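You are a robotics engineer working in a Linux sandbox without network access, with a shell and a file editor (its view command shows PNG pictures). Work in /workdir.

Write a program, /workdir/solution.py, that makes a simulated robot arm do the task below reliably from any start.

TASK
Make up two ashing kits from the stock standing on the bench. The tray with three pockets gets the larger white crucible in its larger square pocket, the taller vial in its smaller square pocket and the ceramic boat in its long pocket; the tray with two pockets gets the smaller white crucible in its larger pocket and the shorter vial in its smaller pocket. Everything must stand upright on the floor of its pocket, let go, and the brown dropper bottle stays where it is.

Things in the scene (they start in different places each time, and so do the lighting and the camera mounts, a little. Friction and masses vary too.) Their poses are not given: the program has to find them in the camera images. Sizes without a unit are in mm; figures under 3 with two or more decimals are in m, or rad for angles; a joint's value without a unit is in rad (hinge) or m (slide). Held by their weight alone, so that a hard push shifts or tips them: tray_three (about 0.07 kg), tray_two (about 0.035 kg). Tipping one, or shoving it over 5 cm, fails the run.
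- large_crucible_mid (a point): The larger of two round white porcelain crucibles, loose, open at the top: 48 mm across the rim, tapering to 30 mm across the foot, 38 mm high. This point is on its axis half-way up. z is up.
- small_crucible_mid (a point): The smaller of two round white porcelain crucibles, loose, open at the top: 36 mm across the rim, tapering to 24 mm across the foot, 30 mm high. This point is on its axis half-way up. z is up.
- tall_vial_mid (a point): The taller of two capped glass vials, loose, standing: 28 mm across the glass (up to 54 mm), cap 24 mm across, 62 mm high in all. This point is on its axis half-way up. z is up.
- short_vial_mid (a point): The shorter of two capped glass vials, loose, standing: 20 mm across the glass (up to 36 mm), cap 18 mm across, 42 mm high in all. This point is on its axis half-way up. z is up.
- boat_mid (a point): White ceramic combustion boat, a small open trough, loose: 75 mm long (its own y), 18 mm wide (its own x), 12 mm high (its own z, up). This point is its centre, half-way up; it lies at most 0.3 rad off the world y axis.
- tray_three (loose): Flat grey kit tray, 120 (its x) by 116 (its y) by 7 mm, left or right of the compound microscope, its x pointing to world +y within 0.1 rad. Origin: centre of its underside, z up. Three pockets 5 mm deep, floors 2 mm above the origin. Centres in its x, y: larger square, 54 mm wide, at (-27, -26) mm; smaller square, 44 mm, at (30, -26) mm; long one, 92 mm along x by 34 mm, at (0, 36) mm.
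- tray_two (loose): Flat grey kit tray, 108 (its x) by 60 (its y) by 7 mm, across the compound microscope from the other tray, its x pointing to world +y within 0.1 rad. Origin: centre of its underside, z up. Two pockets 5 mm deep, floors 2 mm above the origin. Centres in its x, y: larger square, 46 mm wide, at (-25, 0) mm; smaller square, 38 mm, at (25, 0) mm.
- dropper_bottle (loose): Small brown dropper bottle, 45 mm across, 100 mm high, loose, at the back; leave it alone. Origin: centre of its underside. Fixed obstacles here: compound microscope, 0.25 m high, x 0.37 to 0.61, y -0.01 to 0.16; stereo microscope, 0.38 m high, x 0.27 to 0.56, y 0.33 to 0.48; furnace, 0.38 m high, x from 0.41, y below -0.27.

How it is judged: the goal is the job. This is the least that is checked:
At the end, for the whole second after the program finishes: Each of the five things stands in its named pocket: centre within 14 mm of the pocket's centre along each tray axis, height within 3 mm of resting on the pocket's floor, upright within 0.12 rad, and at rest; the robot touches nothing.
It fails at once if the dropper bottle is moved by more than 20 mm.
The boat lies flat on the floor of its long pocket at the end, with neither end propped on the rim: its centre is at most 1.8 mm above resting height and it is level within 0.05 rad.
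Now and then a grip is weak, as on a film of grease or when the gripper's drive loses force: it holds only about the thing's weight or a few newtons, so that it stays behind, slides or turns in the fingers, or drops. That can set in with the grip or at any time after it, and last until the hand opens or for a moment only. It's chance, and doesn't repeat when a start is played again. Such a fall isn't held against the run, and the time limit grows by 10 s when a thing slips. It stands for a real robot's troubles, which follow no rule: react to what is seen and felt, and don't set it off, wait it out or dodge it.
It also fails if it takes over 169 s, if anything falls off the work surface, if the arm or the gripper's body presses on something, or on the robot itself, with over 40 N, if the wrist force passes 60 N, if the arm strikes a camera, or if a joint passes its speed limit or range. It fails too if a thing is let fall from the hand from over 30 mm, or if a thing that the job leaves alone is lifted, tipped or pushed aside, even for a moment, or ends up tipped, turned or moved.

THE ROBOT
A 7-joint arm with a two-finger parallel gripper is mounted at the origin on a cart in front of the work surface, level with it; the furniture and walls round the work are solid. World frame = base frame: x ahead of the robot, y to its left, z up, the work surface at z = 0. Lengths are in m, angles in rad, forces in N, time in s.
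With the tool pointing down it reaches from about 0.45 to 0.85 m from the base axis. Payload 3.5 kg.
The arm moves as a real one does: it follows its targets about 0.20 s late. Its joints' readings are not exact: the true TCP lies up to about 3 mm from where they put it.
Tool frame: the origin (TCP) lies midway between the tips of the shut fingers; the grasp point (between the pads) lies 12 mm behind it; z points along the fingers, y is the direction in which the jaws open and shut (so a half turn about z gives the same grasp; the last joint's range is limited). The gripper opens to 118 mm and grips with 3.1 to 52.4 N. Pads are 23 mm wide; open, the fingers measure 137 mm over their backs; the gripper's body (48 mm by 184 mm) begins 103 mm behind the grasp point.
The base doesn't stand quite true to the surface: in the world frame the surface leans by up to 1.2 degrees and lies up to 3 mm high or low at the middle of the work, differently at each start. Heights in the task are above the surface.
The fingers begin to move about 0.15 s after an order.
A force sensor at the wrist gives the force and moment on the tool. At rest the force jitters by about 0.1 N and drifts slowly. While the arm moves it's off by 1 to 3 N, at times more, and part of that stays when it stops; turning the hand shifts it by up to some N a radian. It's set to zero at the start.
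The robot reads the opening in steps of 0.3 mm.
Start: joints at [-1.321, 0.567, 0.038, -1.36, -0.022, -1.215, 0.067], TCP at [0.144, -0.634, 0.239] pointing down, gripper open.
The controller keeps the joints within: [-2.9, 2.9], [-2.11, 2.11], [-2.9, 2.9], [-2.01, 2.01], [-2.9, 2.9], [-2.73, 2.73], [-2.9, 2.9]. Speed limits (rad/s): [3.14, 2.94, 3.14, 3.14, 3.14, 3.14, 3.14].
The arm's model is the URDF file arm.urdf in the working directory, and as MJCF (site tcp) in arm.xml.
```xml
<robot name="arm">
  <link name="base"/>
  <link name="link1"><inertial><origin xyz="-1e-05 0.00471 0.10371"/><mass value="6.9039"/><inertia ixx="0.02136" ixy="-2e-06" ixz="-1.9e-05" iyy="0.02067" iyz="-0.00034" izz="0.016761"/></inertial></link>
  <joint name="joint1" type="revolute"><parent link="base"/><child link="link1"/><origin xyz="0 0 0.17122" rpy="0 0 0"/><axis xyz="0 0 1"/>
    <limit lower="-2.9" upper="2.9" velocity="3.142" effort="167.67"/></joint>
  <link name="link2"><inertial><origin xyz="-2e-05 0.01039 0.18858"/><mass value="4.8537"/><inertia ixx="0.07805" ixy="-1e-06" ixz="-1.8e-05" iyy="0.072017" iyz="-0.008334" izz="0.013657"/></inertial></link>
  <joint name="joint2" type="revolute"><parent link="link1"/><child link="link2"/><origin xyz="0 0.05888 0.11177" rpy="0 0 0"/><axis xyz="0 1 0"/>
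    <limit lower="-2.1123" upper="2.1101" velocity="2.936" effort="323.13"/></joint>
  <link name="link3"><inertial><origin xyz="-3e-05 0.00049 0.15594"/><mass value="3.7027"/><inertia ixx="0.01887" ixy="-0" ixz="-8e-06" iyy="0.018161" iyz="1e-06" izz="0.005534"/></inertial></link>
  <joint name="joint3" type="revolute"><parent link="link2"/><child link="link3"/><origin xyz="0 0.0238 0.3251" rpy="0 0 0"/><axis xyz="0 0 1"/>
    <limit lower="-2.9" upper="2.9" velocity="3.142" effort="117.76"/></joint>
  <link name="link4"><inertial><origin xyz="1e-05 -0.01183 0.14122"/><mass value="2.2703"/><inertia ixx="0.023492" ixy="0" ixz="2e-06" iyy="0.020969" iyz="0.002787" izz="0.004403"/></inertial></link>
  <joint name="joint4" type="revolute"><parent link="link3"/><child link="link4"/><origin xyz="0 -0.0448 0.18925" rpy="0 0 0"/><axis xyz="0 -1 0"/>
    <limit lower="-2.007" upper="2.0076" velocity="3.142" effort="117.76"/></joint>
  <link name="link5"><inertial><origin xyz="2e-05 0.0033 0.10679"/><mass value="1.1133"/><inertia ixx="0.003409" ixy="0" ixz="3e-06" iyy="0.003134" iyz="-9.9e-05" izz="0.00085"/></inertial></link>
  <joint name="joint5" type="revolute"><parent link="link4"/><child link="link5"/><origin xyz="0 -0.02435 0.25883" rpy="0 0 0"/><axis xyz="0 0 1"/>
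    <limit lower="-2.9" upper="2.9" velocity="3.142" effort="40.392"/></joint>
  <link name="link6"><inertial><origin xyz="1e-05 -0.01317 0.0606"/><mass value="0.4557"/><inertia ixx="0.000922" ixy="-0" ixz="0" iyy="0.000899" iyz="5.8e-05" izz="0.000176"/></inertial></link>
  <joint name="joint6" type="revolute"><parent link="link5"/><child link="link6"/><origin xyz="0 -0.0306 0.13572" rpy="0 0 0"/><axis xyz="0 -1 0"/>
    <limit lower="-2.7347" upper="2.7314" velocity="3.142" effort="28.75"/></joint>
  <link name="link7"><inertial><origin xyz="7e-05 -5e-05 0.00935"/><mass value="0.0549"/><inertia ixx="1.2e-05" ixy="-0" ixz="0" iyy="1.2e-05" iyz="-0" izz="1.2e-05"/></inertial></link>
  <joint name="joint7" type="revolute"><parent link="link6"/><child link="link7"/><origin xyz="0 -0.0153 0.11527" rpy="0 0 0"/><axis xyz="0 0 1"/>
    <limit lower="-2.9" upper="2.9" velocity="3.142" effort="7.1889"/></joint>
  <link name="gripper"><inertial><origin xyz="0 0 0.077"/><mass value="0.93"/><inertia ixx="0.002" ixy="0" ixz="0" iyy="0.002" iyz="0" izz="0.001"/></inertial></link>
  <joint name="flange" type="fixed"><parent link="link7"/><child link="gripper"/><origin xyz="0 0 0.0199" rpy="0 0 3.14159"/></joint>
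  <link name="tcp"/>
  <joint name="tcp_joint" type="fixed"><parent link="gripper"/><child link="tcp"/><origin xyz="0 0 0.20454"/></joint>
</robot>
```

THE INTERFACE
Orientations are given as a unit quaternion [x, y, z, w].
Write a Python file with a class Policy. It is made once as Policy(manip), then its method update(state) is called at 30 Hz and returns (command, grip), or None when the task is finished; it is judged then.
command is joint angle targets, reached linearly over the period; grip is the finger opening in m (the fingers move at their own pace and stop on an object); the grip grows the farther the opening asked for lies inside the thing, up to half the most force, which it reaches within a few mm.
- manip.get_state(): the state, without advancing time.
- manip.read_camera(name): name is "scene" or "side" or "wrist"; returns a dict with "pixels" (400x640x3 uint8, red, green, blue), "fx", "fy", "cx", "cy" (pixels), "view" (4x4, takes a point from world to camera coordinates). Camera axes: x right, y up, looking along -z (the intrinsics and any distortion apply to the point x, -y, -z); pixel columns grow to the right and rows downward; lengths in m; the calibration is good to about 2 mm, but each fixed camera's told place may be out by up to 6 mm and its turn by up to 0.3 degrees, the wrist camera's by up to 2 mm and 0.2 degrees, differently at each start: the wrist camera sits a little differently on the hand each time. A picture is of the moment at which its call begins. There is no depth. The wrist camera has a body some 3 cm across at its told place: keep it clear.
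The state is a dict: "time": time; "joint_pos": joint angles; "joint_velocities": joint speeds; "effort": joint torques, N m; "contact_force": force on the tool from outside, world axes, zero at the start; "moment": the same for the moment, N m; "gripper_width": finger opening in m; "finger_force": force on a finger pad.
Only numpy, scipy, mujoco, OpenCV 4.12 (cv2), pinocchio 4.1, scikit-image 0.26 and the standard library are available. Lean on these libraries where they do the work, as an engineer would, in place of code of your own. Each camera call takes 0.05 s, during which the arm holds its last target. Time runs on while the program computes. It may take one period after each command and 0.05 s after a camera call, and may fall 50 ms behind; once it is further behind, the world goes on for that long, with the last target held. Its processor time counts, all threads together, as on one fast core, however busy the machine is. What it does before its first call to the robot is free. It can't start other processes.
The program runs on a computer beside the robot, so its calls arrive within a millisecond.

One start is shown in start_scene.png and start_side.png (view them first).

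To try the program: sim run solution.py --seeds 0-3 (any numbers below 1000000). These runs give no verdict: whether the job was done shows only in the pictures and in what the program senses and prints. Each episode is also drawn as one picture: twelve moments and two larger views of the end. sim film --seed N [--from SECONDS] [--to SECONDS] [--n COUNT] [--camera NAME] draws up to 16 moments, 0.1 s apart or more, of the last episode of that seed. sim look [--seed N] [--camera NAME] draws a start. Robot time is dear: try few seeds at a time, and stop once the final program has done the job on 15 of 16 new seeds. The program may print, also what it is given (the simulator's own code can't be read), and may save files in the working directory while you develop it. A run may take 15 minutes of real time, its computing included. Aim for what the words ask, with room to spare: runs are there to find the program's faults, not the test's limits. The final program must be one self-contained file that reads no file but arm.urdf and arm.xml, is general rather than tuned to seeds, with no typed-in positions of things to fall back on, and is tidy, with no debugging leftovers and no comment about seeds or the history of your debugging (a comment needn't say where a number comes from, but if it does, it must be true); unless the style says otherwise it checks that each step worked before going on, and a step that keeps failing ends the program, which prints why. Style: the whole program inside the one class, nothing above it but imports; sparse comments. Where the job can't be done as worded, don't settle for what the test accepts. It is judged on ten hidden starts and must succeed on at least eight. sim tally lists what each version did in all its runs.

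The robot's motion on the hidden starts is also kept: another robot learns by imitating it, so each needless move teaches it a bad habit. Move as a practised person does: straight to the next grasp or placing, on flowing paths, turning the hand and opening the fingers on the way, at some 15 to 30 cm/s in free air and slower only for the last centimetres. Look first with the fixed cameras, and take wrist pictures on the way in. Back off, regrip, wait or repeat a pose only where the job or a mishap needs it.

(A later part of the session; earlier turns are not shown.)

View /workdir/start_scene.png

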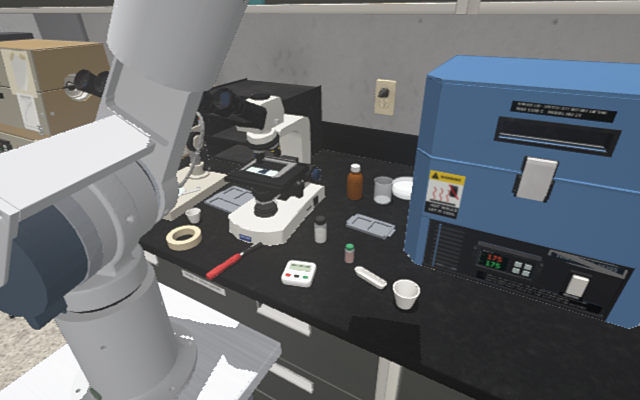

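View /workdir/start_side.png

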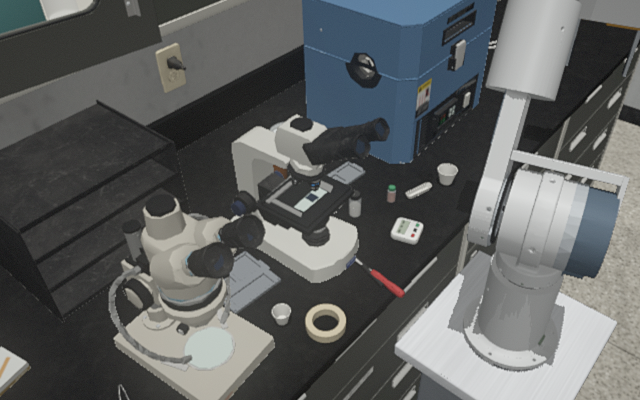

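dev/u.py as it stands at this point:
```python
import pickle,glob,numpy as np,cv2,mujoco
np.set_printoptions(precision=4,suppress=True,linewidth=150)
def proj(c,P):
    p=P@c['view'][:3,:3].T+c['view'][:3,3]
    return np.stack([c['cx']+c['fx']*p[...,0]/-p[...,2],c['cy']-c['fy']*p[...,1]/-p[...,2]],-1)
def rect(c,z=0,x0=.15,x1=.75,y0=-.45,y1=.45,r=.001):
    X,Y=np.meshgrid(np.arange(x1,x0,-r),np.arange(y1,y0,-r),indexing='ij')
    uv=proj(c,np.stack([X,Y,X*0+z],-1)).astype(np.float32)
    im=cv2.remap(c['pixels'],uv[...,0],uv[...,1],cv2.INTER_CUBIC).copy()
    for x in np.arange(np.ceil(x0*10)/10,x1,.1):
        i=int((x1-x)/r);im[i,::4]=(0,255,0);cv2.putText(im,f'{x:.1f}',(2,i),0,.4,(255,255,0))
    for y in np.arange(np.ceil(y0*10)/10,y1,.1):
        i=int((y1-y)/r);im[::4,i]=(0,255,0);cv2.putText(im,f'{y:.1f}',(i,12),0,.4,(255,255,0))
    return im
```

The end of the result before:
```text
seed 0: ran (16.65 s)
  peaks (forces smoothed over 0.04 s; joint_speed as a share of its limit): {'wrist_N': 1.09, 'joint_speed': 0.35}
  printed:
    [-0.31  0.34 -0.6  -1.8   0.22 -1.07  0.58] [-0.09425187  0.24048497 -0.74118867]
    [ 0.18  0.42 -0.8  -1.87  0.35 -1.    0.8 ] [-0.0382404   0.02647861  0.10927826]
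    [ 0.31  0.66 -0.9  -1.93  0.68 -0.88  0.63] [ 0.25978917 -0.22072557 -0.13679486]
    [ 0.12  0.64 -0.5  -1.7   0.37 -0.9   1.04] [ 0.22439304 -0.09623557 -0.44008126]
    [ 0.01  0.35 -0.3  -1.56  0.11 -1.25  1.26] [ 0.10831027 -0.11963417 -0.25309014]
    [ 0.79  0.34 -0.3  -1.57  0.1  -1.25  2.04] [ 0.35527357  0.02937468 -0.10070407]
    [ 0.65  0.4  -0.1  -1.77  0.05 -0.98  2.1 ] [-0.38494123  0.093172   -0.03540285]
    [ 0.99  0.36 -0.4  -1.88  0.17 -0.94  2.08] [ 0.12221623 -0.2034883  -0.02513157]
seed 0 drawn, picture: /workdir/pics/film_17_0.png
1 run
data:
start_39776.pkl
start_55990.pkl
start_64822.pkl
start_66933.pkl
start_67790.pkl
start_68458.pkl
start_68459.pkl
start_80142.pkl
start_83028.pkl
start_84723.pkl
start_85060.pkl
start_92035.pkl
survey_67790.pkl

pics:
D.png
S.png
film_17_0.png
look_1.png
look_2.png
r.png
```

```bash
cd /workdir; cat > dev/v.py <<'E'
from u import *
log,pics=pickle.load(open('data/survey_67790.pkl','rb'))
W=[p['wrist']['pixels'] for p in pics if 'side' in p]
cv2.imwrite('pics/w.png',np.vstack([np.hstack(W[i:i+3]) for i in range(0,9,3)])[...,::-1])
P=[p for p in pics if 'side' in p]
cv2.imwrite('pics/f.png',np.vstack([np.hstack([P[i][n]['pixels'] for i in (3,4,7)]) for n in ('scene','side')])[...,::-1])
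t=np.array([l[0]['time'] for l in log]);q=np.array([l[0]['joint_pos'] for l in log]);c=np.array([l[1][0] for l in log])
for i in range(0,110,2):print(round(t[i],3),c[i,0].round(4),q[i,0].round(4),log[i][0]['joint_velocities'][0].round(3),log[i][1][1],round(log[i][0]['gripper_width'],4),log[i][0]['contact_force'])
for lag in np.arange(.1,.3,.02):print(lag,np.abs(np.interp(t-lag,t,c[:,0])-q[:,0]).max())
E
python3 dev/v.py
```

View /workdir/pics/film_17_0.png

View /workdir/pics/w.png

View /workdir/pics/f.png

```text
0.0 -1.3211 -1.3212 -0.001 0.118 0.1179 [0. 0. 0.]
0.217 -1.3198 -1.3212 0.0 0.118 0.1179 [-0.0158  0.0333 -0.003 ]
0.283 -1.315 -1.3212 -0.0 0.118 0.1179 [ 0.0237 -0.0822  0.0286]
0.35 -1.3053 -1.3212 -0.001 0.118 0.1179 [-0.0577  0.3872  0.1268]
0.417 -1.2893 -1.3207 0.03 0.118 0.1179 [-0.5758 -0.5742  0.2615]
0.483 -1.2662 -1.3164 0.099 0.118 0.1179 [-0.1206 -0.7105 -0.1584]
0.55 -1.2354 -1.3071 0.184 0.118 0.1179 [-0.5645 -0.1718 -1.2074]
0.617 -1.1963 -1.2918 0.278 0.118 0.1179 [-1.2465 -0.2488 -0.7577]
0.683 -1.149 -1.2698 0.38 0.118 0.1179 [-2.2763  0.1796 -0.1228]
0.75 -1.0936 -1.2411 0.488 0.118 0.1179 [-2.4621 -1.675   0.5988]
0.817 -1.0307 -1.2049 0.6 0.118 0.1179 [-2.3538 -0.5353  0.752 ]
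0.883 -0.9613 -1.1609 0.719 0.118 0.1179 [-1.5389 -1.4875 -0.9954]
0.95 -0.8868 -1.1091 0.833 0.118 0.1179 [-1.1437 -1.6229 -1.3375]
1.067 -0.8089 -1.0079 0.787 0.118 0.1179 [-0.0101  2.6812 -0.0388]
1.133 -0.7298 -0.9561 0.806 0.118 0.1179 [ 0.4923  0.4855 -0.3905]
1.2 -0.652 -0.8979 0.942 0.118 0.1179 [ 1.1714  0.8668 -0.7999]
1.267 -0.5778 -0.8311 1.052 0.118 0.1179 [-0.9203  0.026  -0.1732]
1.333 -0.5099 -0.7588 1.106 0.118 0.1179 [-1.8254  0.3412 -0.7455]
1.4 -0.4503 -0.6848 1.105 0.118 0.1179 [ 0.1526  2.4019 -0.8672]
1.467 -0.4007 -0.6126 1.057 0.118 0.1179 [ 0.5237  0.1268 -0.6223]
1.533 -0.3621 -0.5448 0.97 0.118 0.1179 [-0.818   1.3505 -0.793 ]
1.6 -0.3346 -0.484 0.85 0.118 0.1179 [0.5517 1.7673 0.3534]
1.667 -0.3175 -0.4318 0.71 0.118 0.1179 [ 1.0027 -0.0092 -0.062 ]
1.733 -0.3091 -0.3895 0.559 0.118 0.1179 [ 1.4463  1.3637 -0.2119]
1.8 -0.3067 -0.3573 0.406 0.118 0.1179 [-0.2044  0.8316 -0.4086]
1.867 -0.3066 -0.3349 0.267 0.118 0.1179 [ 0.7421  0.382  -0.1763]
1.933 -0.3066 -0.3212 0.148 0.118 0.1179 [ 1.0845  0.419  -0.0233]
2.0 -0.3066 -0.314 0.072 0.118 0.1179 [ 0.4526  0.3018 -0.3156]
2.067 -0.3066 -0.3107 0.033 0.118 0.1179 [ 0.3203  0.0438 -0.6756]
2.133 -0.3066 -0.3093 0.013 0.118 0.1179 [ 0.044   0.2253 -0.5682]
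2.2 -0.3066 -0.3086 0.007 0.118 0.1179 [-0.039   0.1746 -0.6341]
2.267 -0.3066 -0.3082 0.004 0.118 0.1179 [-0.034   0.2247 -0.5366]
2.333 -0.3066 -0.3079 0.004 0.118 0.1179 [ 0.0919  0.4322 -0.6057]
2.55 -0.3052 -0.3071 0.003 0.07 0.1179 [ 0.0421  0.1159 -0.7113]
2.617 -0.297 -0.3069 0.004 0.07 0.1179 [ 0.1281  0.1176 -0.6583]
2.683 -0.2778 -0.3062 0.024 0.07 0.1169 [ 0.0214 -0.0246 -0.74  ]
2.75 -0.2459 -0.3028 0.085 0.07 0.107 [ 0.1262  0.027  -0.8981]
2.817 -0.2019 -0.2936 0.199 0.07 0.0927 [-0.0744 -0.408  -0.2031]
2.883 -0.1481 -0.2755 0.345 0.07 0.0781 [ 0.0569 -1.5342  0.0827]
2.95 -0.088 -0.2472 0.504 0.07 0.0718 [ 0.492  -0.4918  0.9305]
3.067 -0.0262 -0.1747 0.669 0.07 0.0703 [0.534  1.0365 0.1165]
3.133 0.0328 -0.1332 0.609 0.07 0.07 [-0.1339 -0.403  -0.1855]
3.2 0.0847 -0.0901 0.693 0.07 0.07 [-0.5795 -1.1851 -0.2364]
3.267 0.1266 -0.0412 0.763 0.07 0.07 [ 0.4122 -0.5116  0.9223]
3.333 0.1565 0.0101 0.762 0.07 0.07 [ 0.7574 -0.8073 -0.9322]
3.4 0.1744 0.0588 0.689 0.07 0.07 [-0.623  -0.4833  0.5776]
3.467 0.182 0.1008 0.565 0.07 0.07 [ 0.1996  0.6433 -0.0211]
3.533 0.1832 0.1337 0.416 0.07 0.07 [ 1.2221  0.7645 -1.7215]
3.6 0.1832 0.1565 0.268 0.07 0.07 [-0.1518  0.5905 -1.4264]
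3.667 0.1832 0.17 0.143 0.07 0.07 [ 0.0414  0.2247 -0.5237]
3.733 0.1832 0.1767 0.066 0.07 0.07 [ 0.2371  0.1926 -0.4111]
3.8 0.1832 0.1798 0.028 0.07 0.07 [ 0.2623 -0.1515 -0.1431]
3.867 0.1832 0.1809 0.012 0.07 0.07 [ 0.18   -0.1543 -0.3077]
3.933 0.1832 0.1814 0.006 0.07 0.07 [-0.1161 -0.0276 -0.4075]
4.0 0.1832 0.1817 0.006 0.07 0.07 [-0.227   0.0539 -0.185 ]
0.1 0.1445214411801765
0.12000000000000001 0.12213499724805976
0.14 0.10008476015164847
0.16000000000000003 0.08409352762981526
0.18000000000000002 0.07086120226619119
0.2 0.05037243279044534
0.22000000000000003 0.03762697021268757
0.24000000000000002 0.021365339695500918
0.26 0.04485564436769218
0.28 0.06584160363342217
```

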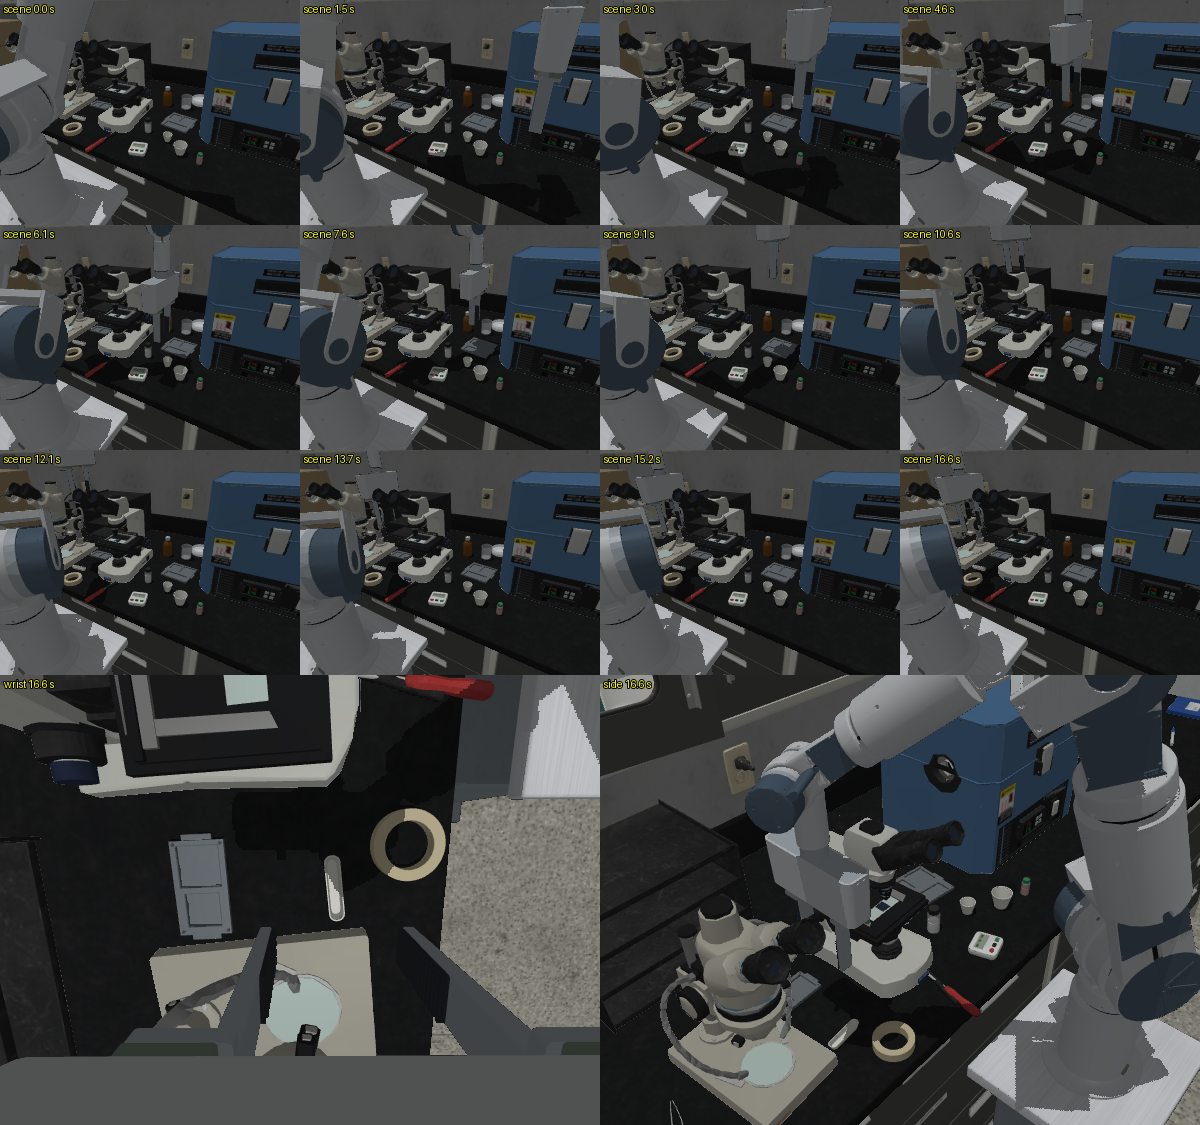

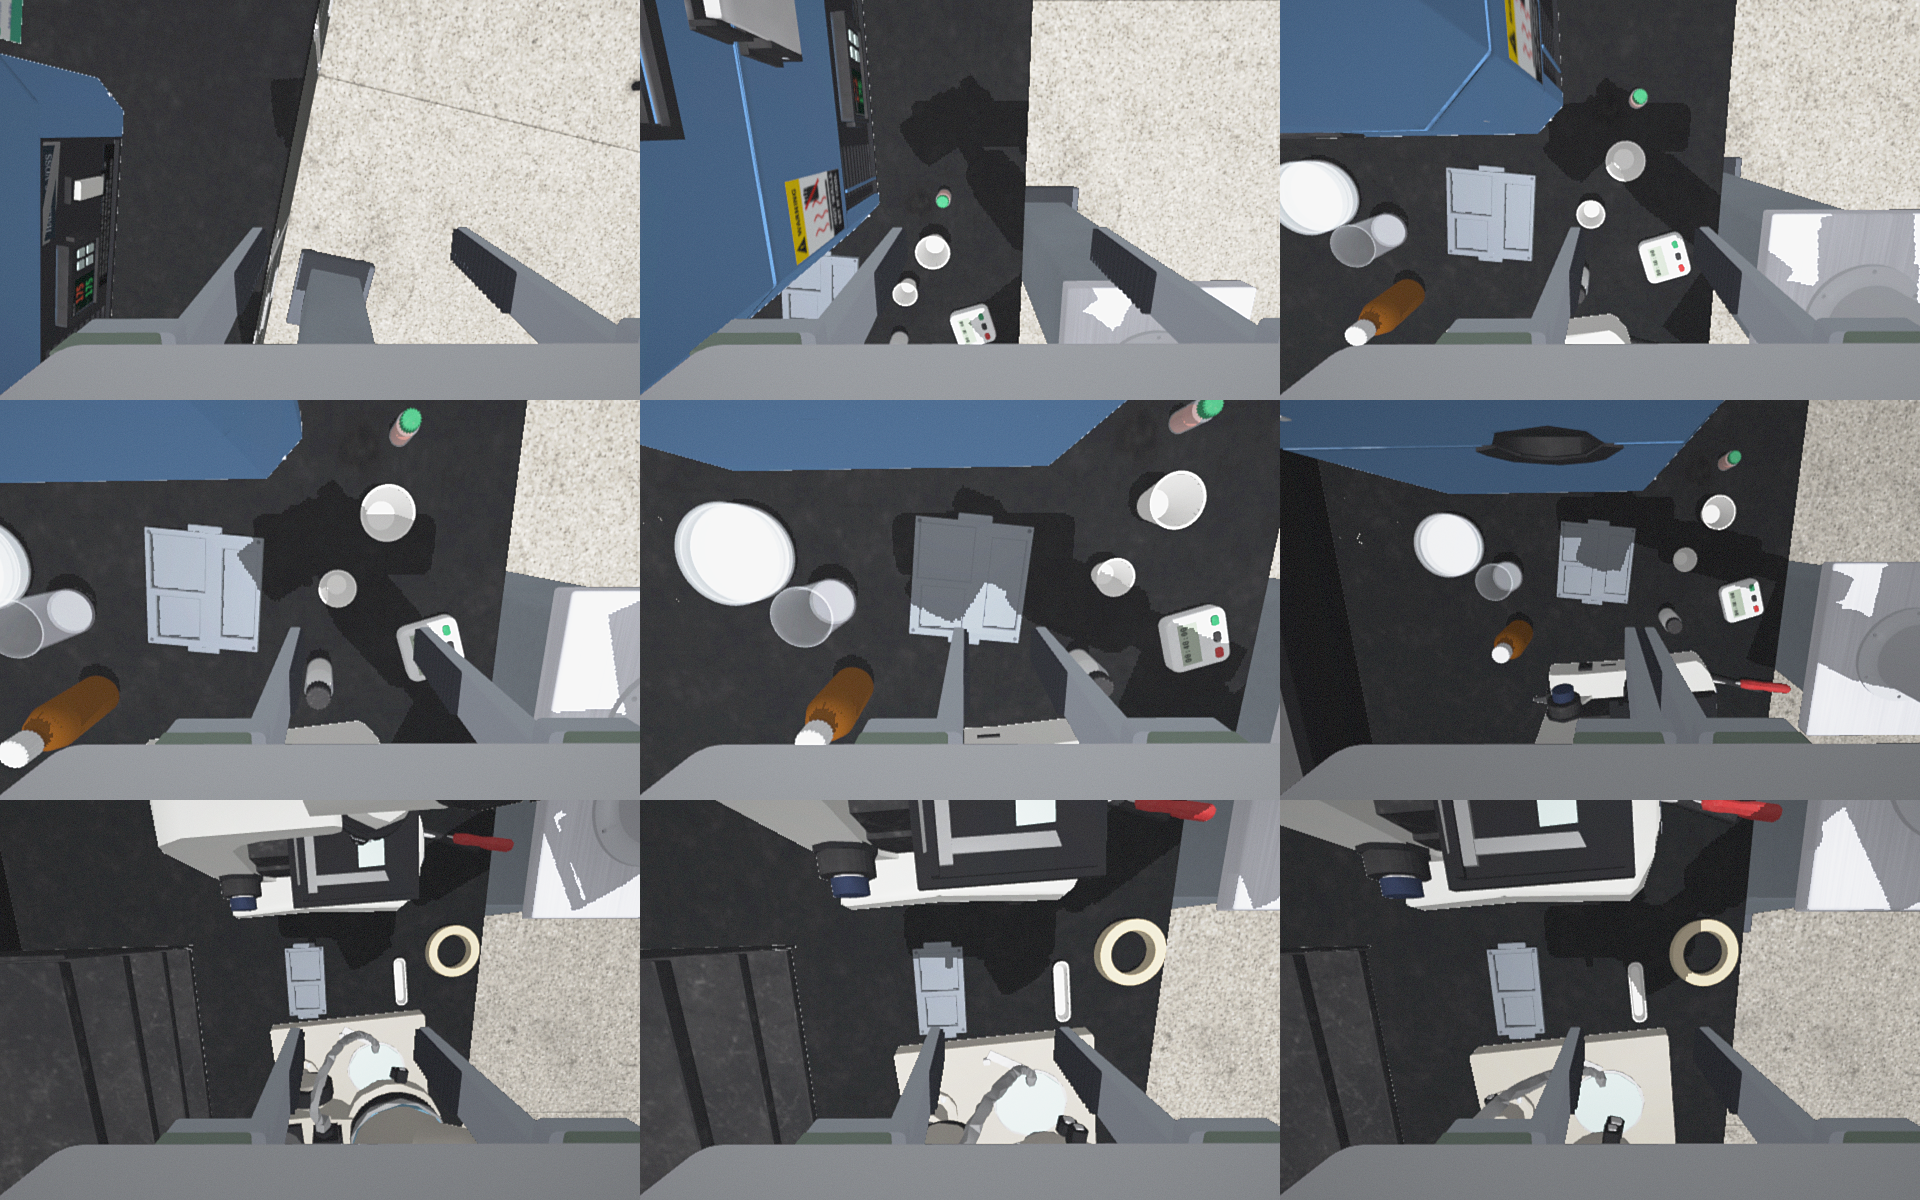

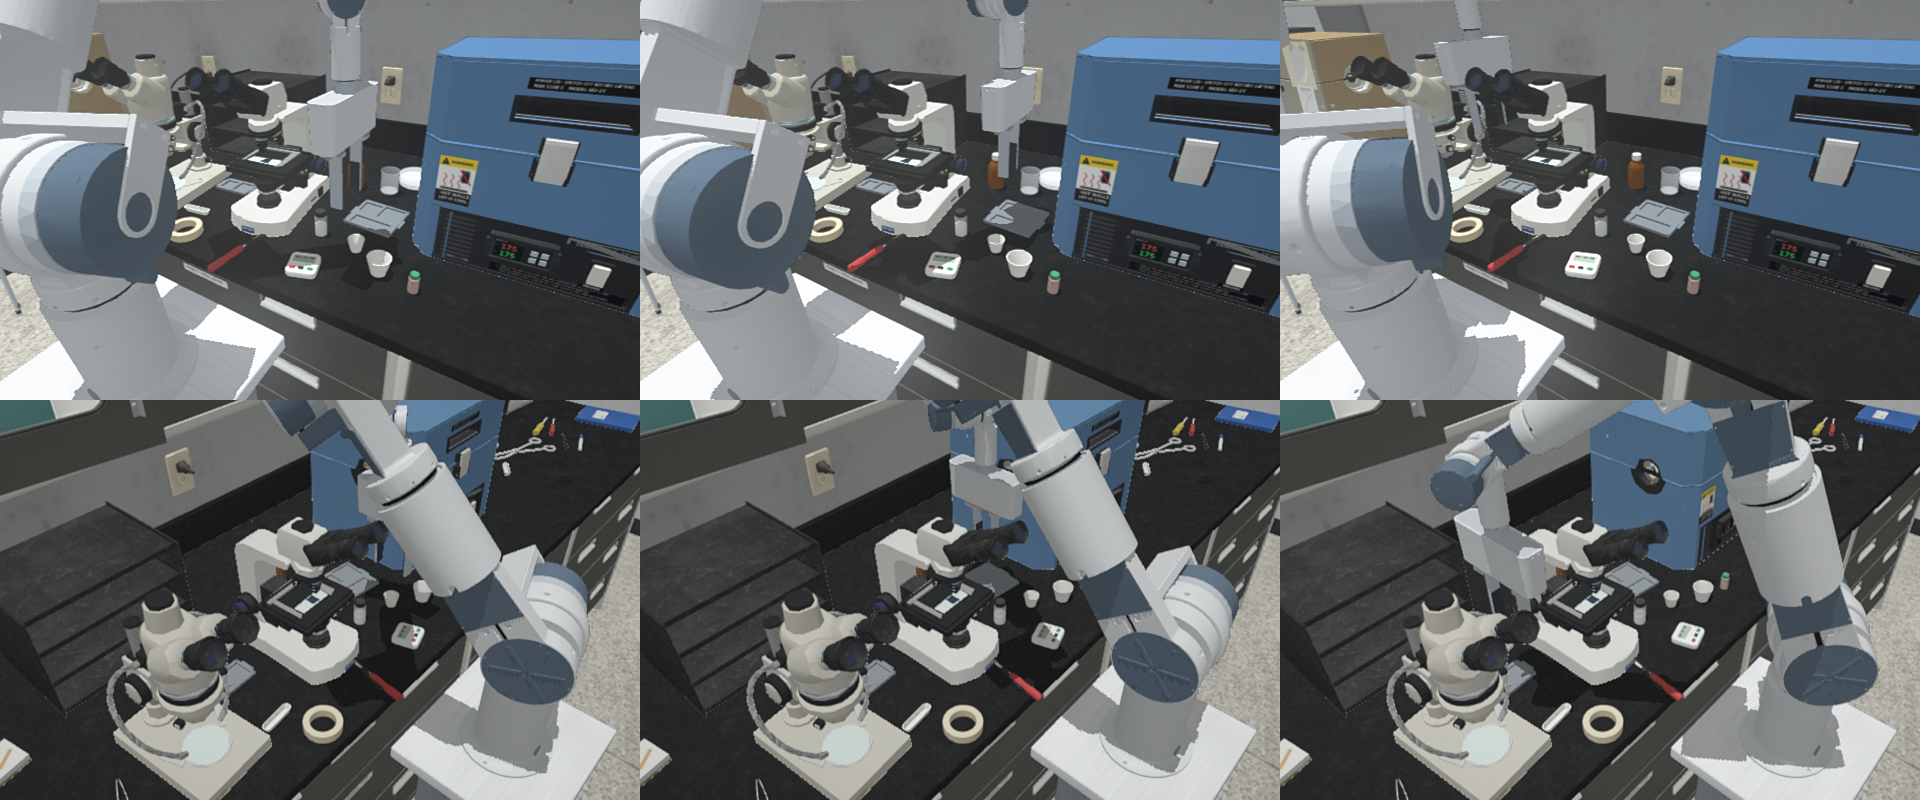

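```bash
cd /workdir; cat > dev/v.py <<'E'
from u import *
log,pics=pickle.load(open('data/survey_67790.pkl','rb'))
def crop(c,P,h=45,z=4):
    u,v=proj(c,np.array(P)); im=cv2.getRectSubPix(c['pixels'],(2*h,2*h),(round(u)+.5,round(v)+.5)); return cv2.resize(im,(360,360),interpolation=cv2.INTER_NEAREST)
rows=[]
rows.append([crop(pics[i]['wrist'],[.42,-.07,.03]) for i in (5,6,7,9,10)])
rows.append([crop(pics[i]['wrist'],[.335,-.31,.02]) for i in (2,3,4,5,6)])
rows.append([crop(pics[i]['wrist'],[.355,-.24,.02]) for i in (3,5,6)]+[crop(pics[i]['wrist'],[.36,.26,0]) for i in (14,15)])
rows.append([crop(pics[i]['wrist'],[.535,-.155,0],75) for i in (6,7,8)]+[crop(pics[i]['wrist'],[.51,.26,0],55) for i in (13,14)])
cv2.imwrite('pics/w.png',np.vstack([np.hstack(r) for r in rows])[...,::-1])
E
python3 dev/v.py
```

View /workdir/pics/w.png

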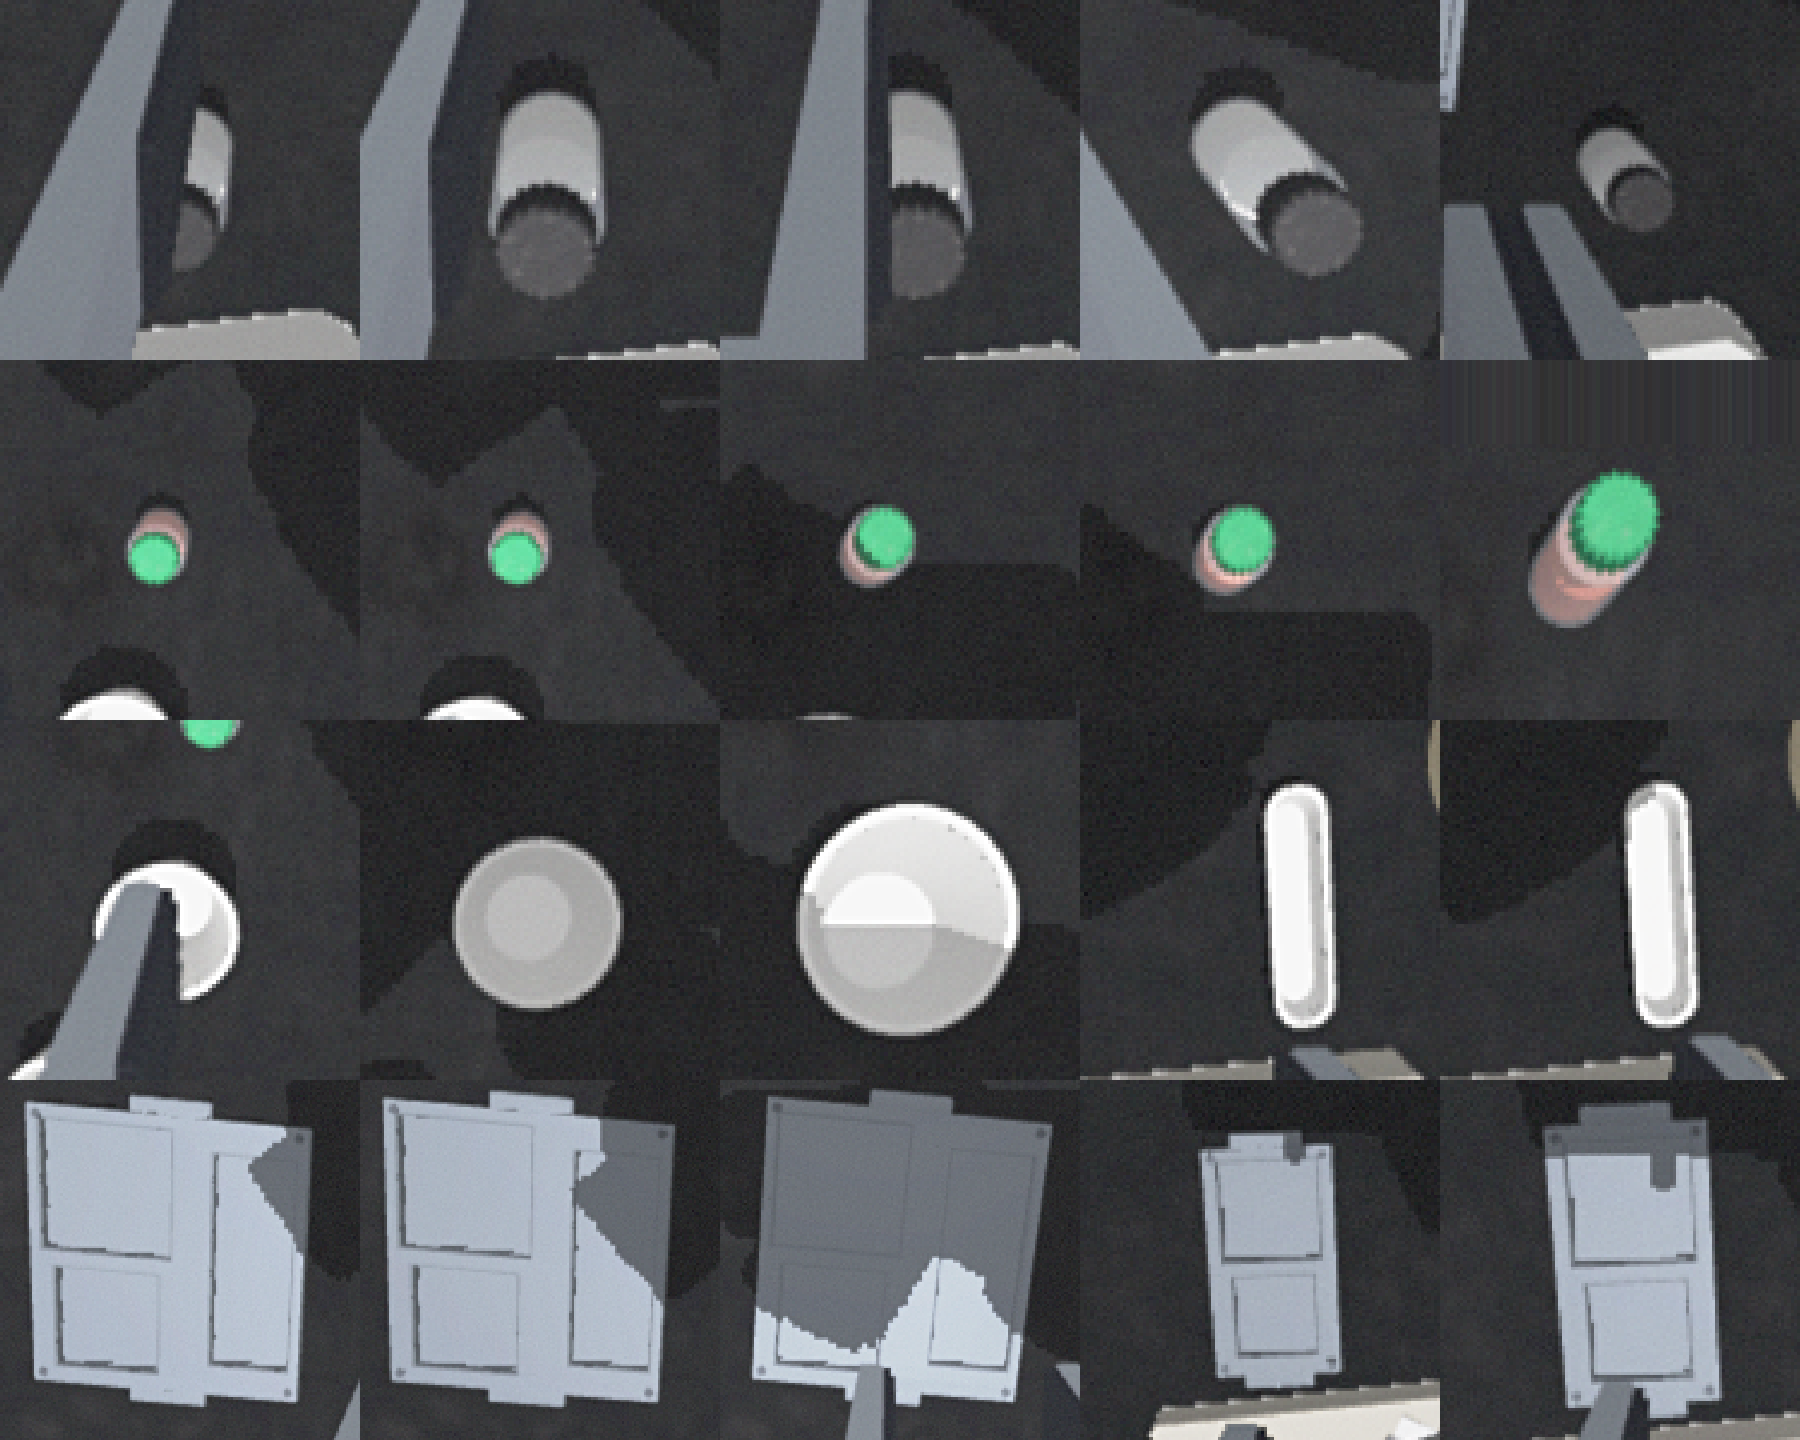

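```bash
cd /workdir; cat > dev/v.py <<'E'
from u import *
import itertools
log,pics=pickle.load(open('data/survey_67790.pkl','rb'))
m=mujoco.MjModel.from_xml_path('arm.xml');d=mujoco.MjData(m)
P=[p for p in pics if 'side' in p]
out=[]
for i,n in ((7,'side'),(8,'side'),(3,'scene'),(4,'scene')):
    c=P[i][n]; im=cv2.resize(c['pixels'],None,fx=1.5,fy=1.5,interpolation=cv2.INTER_CUBIC)
    d.qpos[:]=P[i]['state']['joint_pos'];mujoco.mj_kinematics(m,d)
    def sph(p,r,col=(255,0,0)):
        z=-(c['view']@np.r_[p,1])[2];cv2.circle(im,tuple((proj(c,p)*1.5).astype(int)),int(1.5*r*c['fx']/z),col,1)
    def box(lo,hi,R=np.eye(3),t=0,col=(0,255,0)):
        V=np.array(list(itertools.product(*zip(lo,hi))));U=(proj(c,V@R.T+t)*1.5).astype(int)
        for a in range(8):
            for b in (1,2,4):
                if not a&b: cv2.line(im,tuple(U[a]),tuple(U[a|b]),col,1)
    for b,p,r in ((6,[0,0,0],.05),(6,[0,-.0153,.06],.03),(6,[0,-.0153,.11],.03),(5,[0,0,.07],.045),(5,[0,0,0],.045),(5,[0,0,-.08],.045),(4,[0,0,0],.065)):
        sph(d.xpos[b]+d.xmat[b].reshape(3,3)@p,r)
    R=d.site_xmat[0].reshape(3,3);t=d.site_xpos[0]
    box([-.024,-.092,-.2045],[.024,.092,-.115],R,t,(255,255,0))
    box([.37,-.01,0],[.61,.16,.25]);box([.27,.33,0],[.56,.48,.38]);box([.41,-.7,0],[.8,-.27,.38])
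    out.append(im)
cv2.imwrite('pics/w.png',np.vstack([np.hstack(out[:2]),np.hstack(out[2:])])[...,::-1])
cv2.imwrite('pics/r.png',np.vstack([rect(P[7]['wrist'],0.005,.2,.62,.1,.4,.0005),]) [...,::-1])
E
python3 dev/v.py
```

View /workdir/pics/w.png

View /workdir/pics/r.png

```text
Traceback (most recent call last):
  File "/workdir/dev/v.py", line 24, in <module>
    cv2.imwrite('pics/r.png',np.vstack([rect(P[7]['wrist'],0.005,.2,.62,.1,.4,.0005),]) [...,::-1])
                                        ~~~~^^^^^^^^^^^^^^^^^^^^^^^^^^^^^^^^^^^^^^^^
  File "/workdir/dev/u.py", line 11, in rect
    i=int((x1-x)/r);im[i,::4]=(0,255,0);cv2.putText(im,f'{x:.1f}',(2,i),0,.4,(255,255,0))
                    ~~^^^^^^^
IndexError: index 840 is out of bounds for axis 0 with size 840
```

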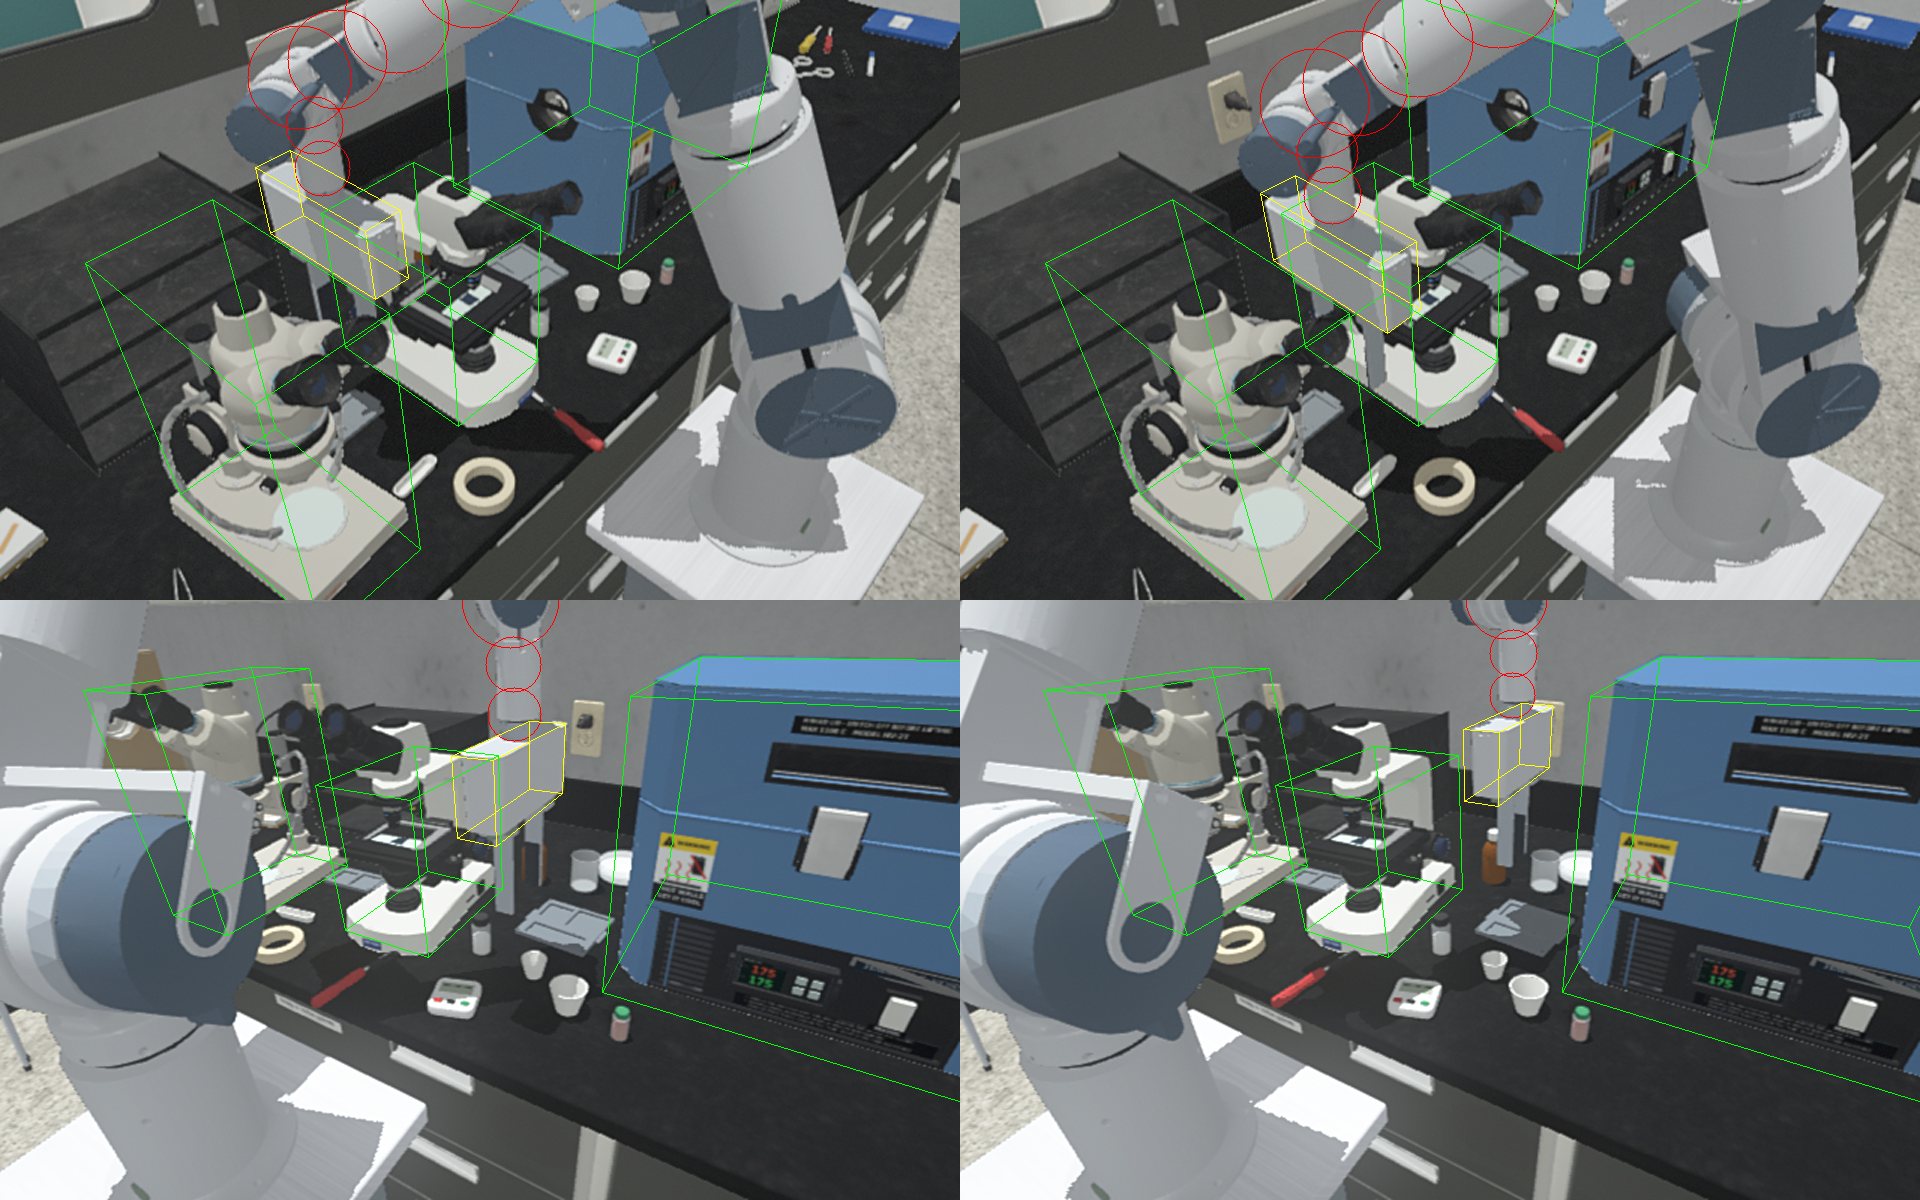

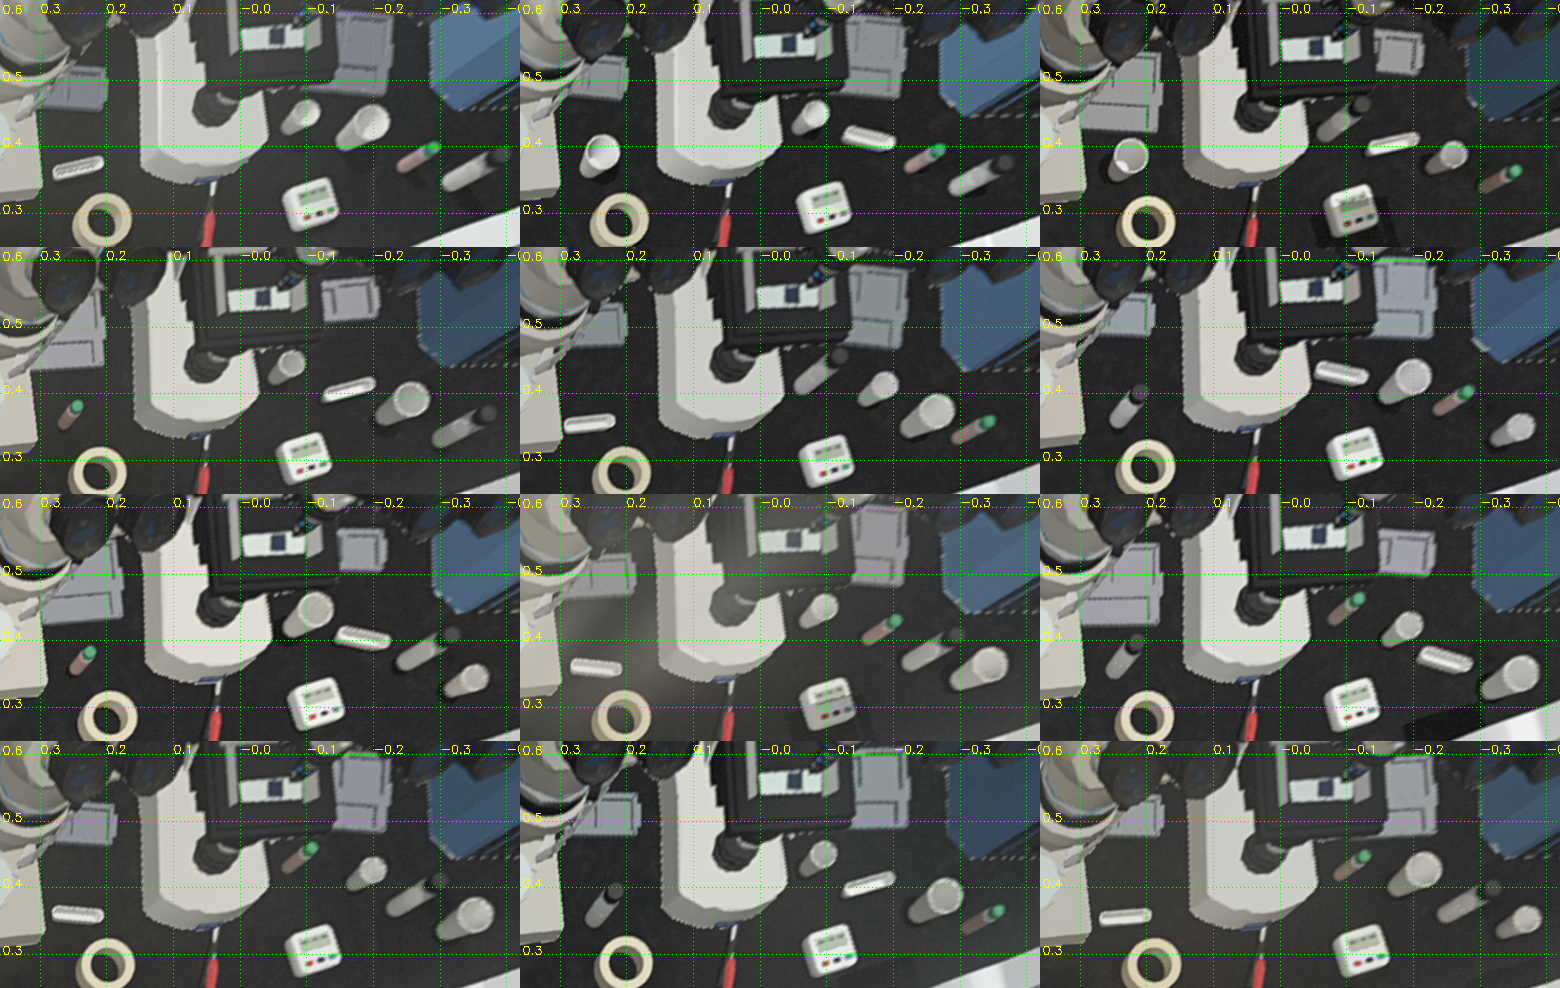

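```bash
cd /workdir; cat > dev/v.py <<'E'
from u import *
log,pics=pickle.load(open('data/survey_67790.pkl','rb'))
def z(c,x0,y0,w=160,h=130,k=5):
    im=(255*(c['pixels'][y0:y0+h,x0:x0+w]/255.)**.6).astype(np.uint8); im=cv2.resize(im,None,fx=k,fy=k,interpolation=cv2.INTER_CUBIC)
    for i in range(0,w,20): cv2.putText(im,str(x0+i),(i*k,12),0,.4,(255,255,0)); im[::6,i*k]=(0,255,0)
    for i in range(0,h,20): cv2.putText(im,str(y0+i),(0,i*k),0,.4,(255,255,0)); im[i*k,::6]=(0,255,0)
    return im
cv2.imwrite('pics/w.png',np.hstack([z(pics[6]['scene'],160,50),z(pics[16]['side'],250,90)])[...,::-1])
cv2.imwrite('pics/r.png',np.hstack([rect(pics[14]['wrist'],0.005,.21,.62,.11,.4,.0005),cv2.resize(np.vstack([pics[11]['wrist']['pixels'],pics[12]['wrist']['pixels']]),(656,820))]) [...,::-1])
E
python3 dev/v.py
```

View /workdir/pics/w.png

View /workdir/pics/r.png

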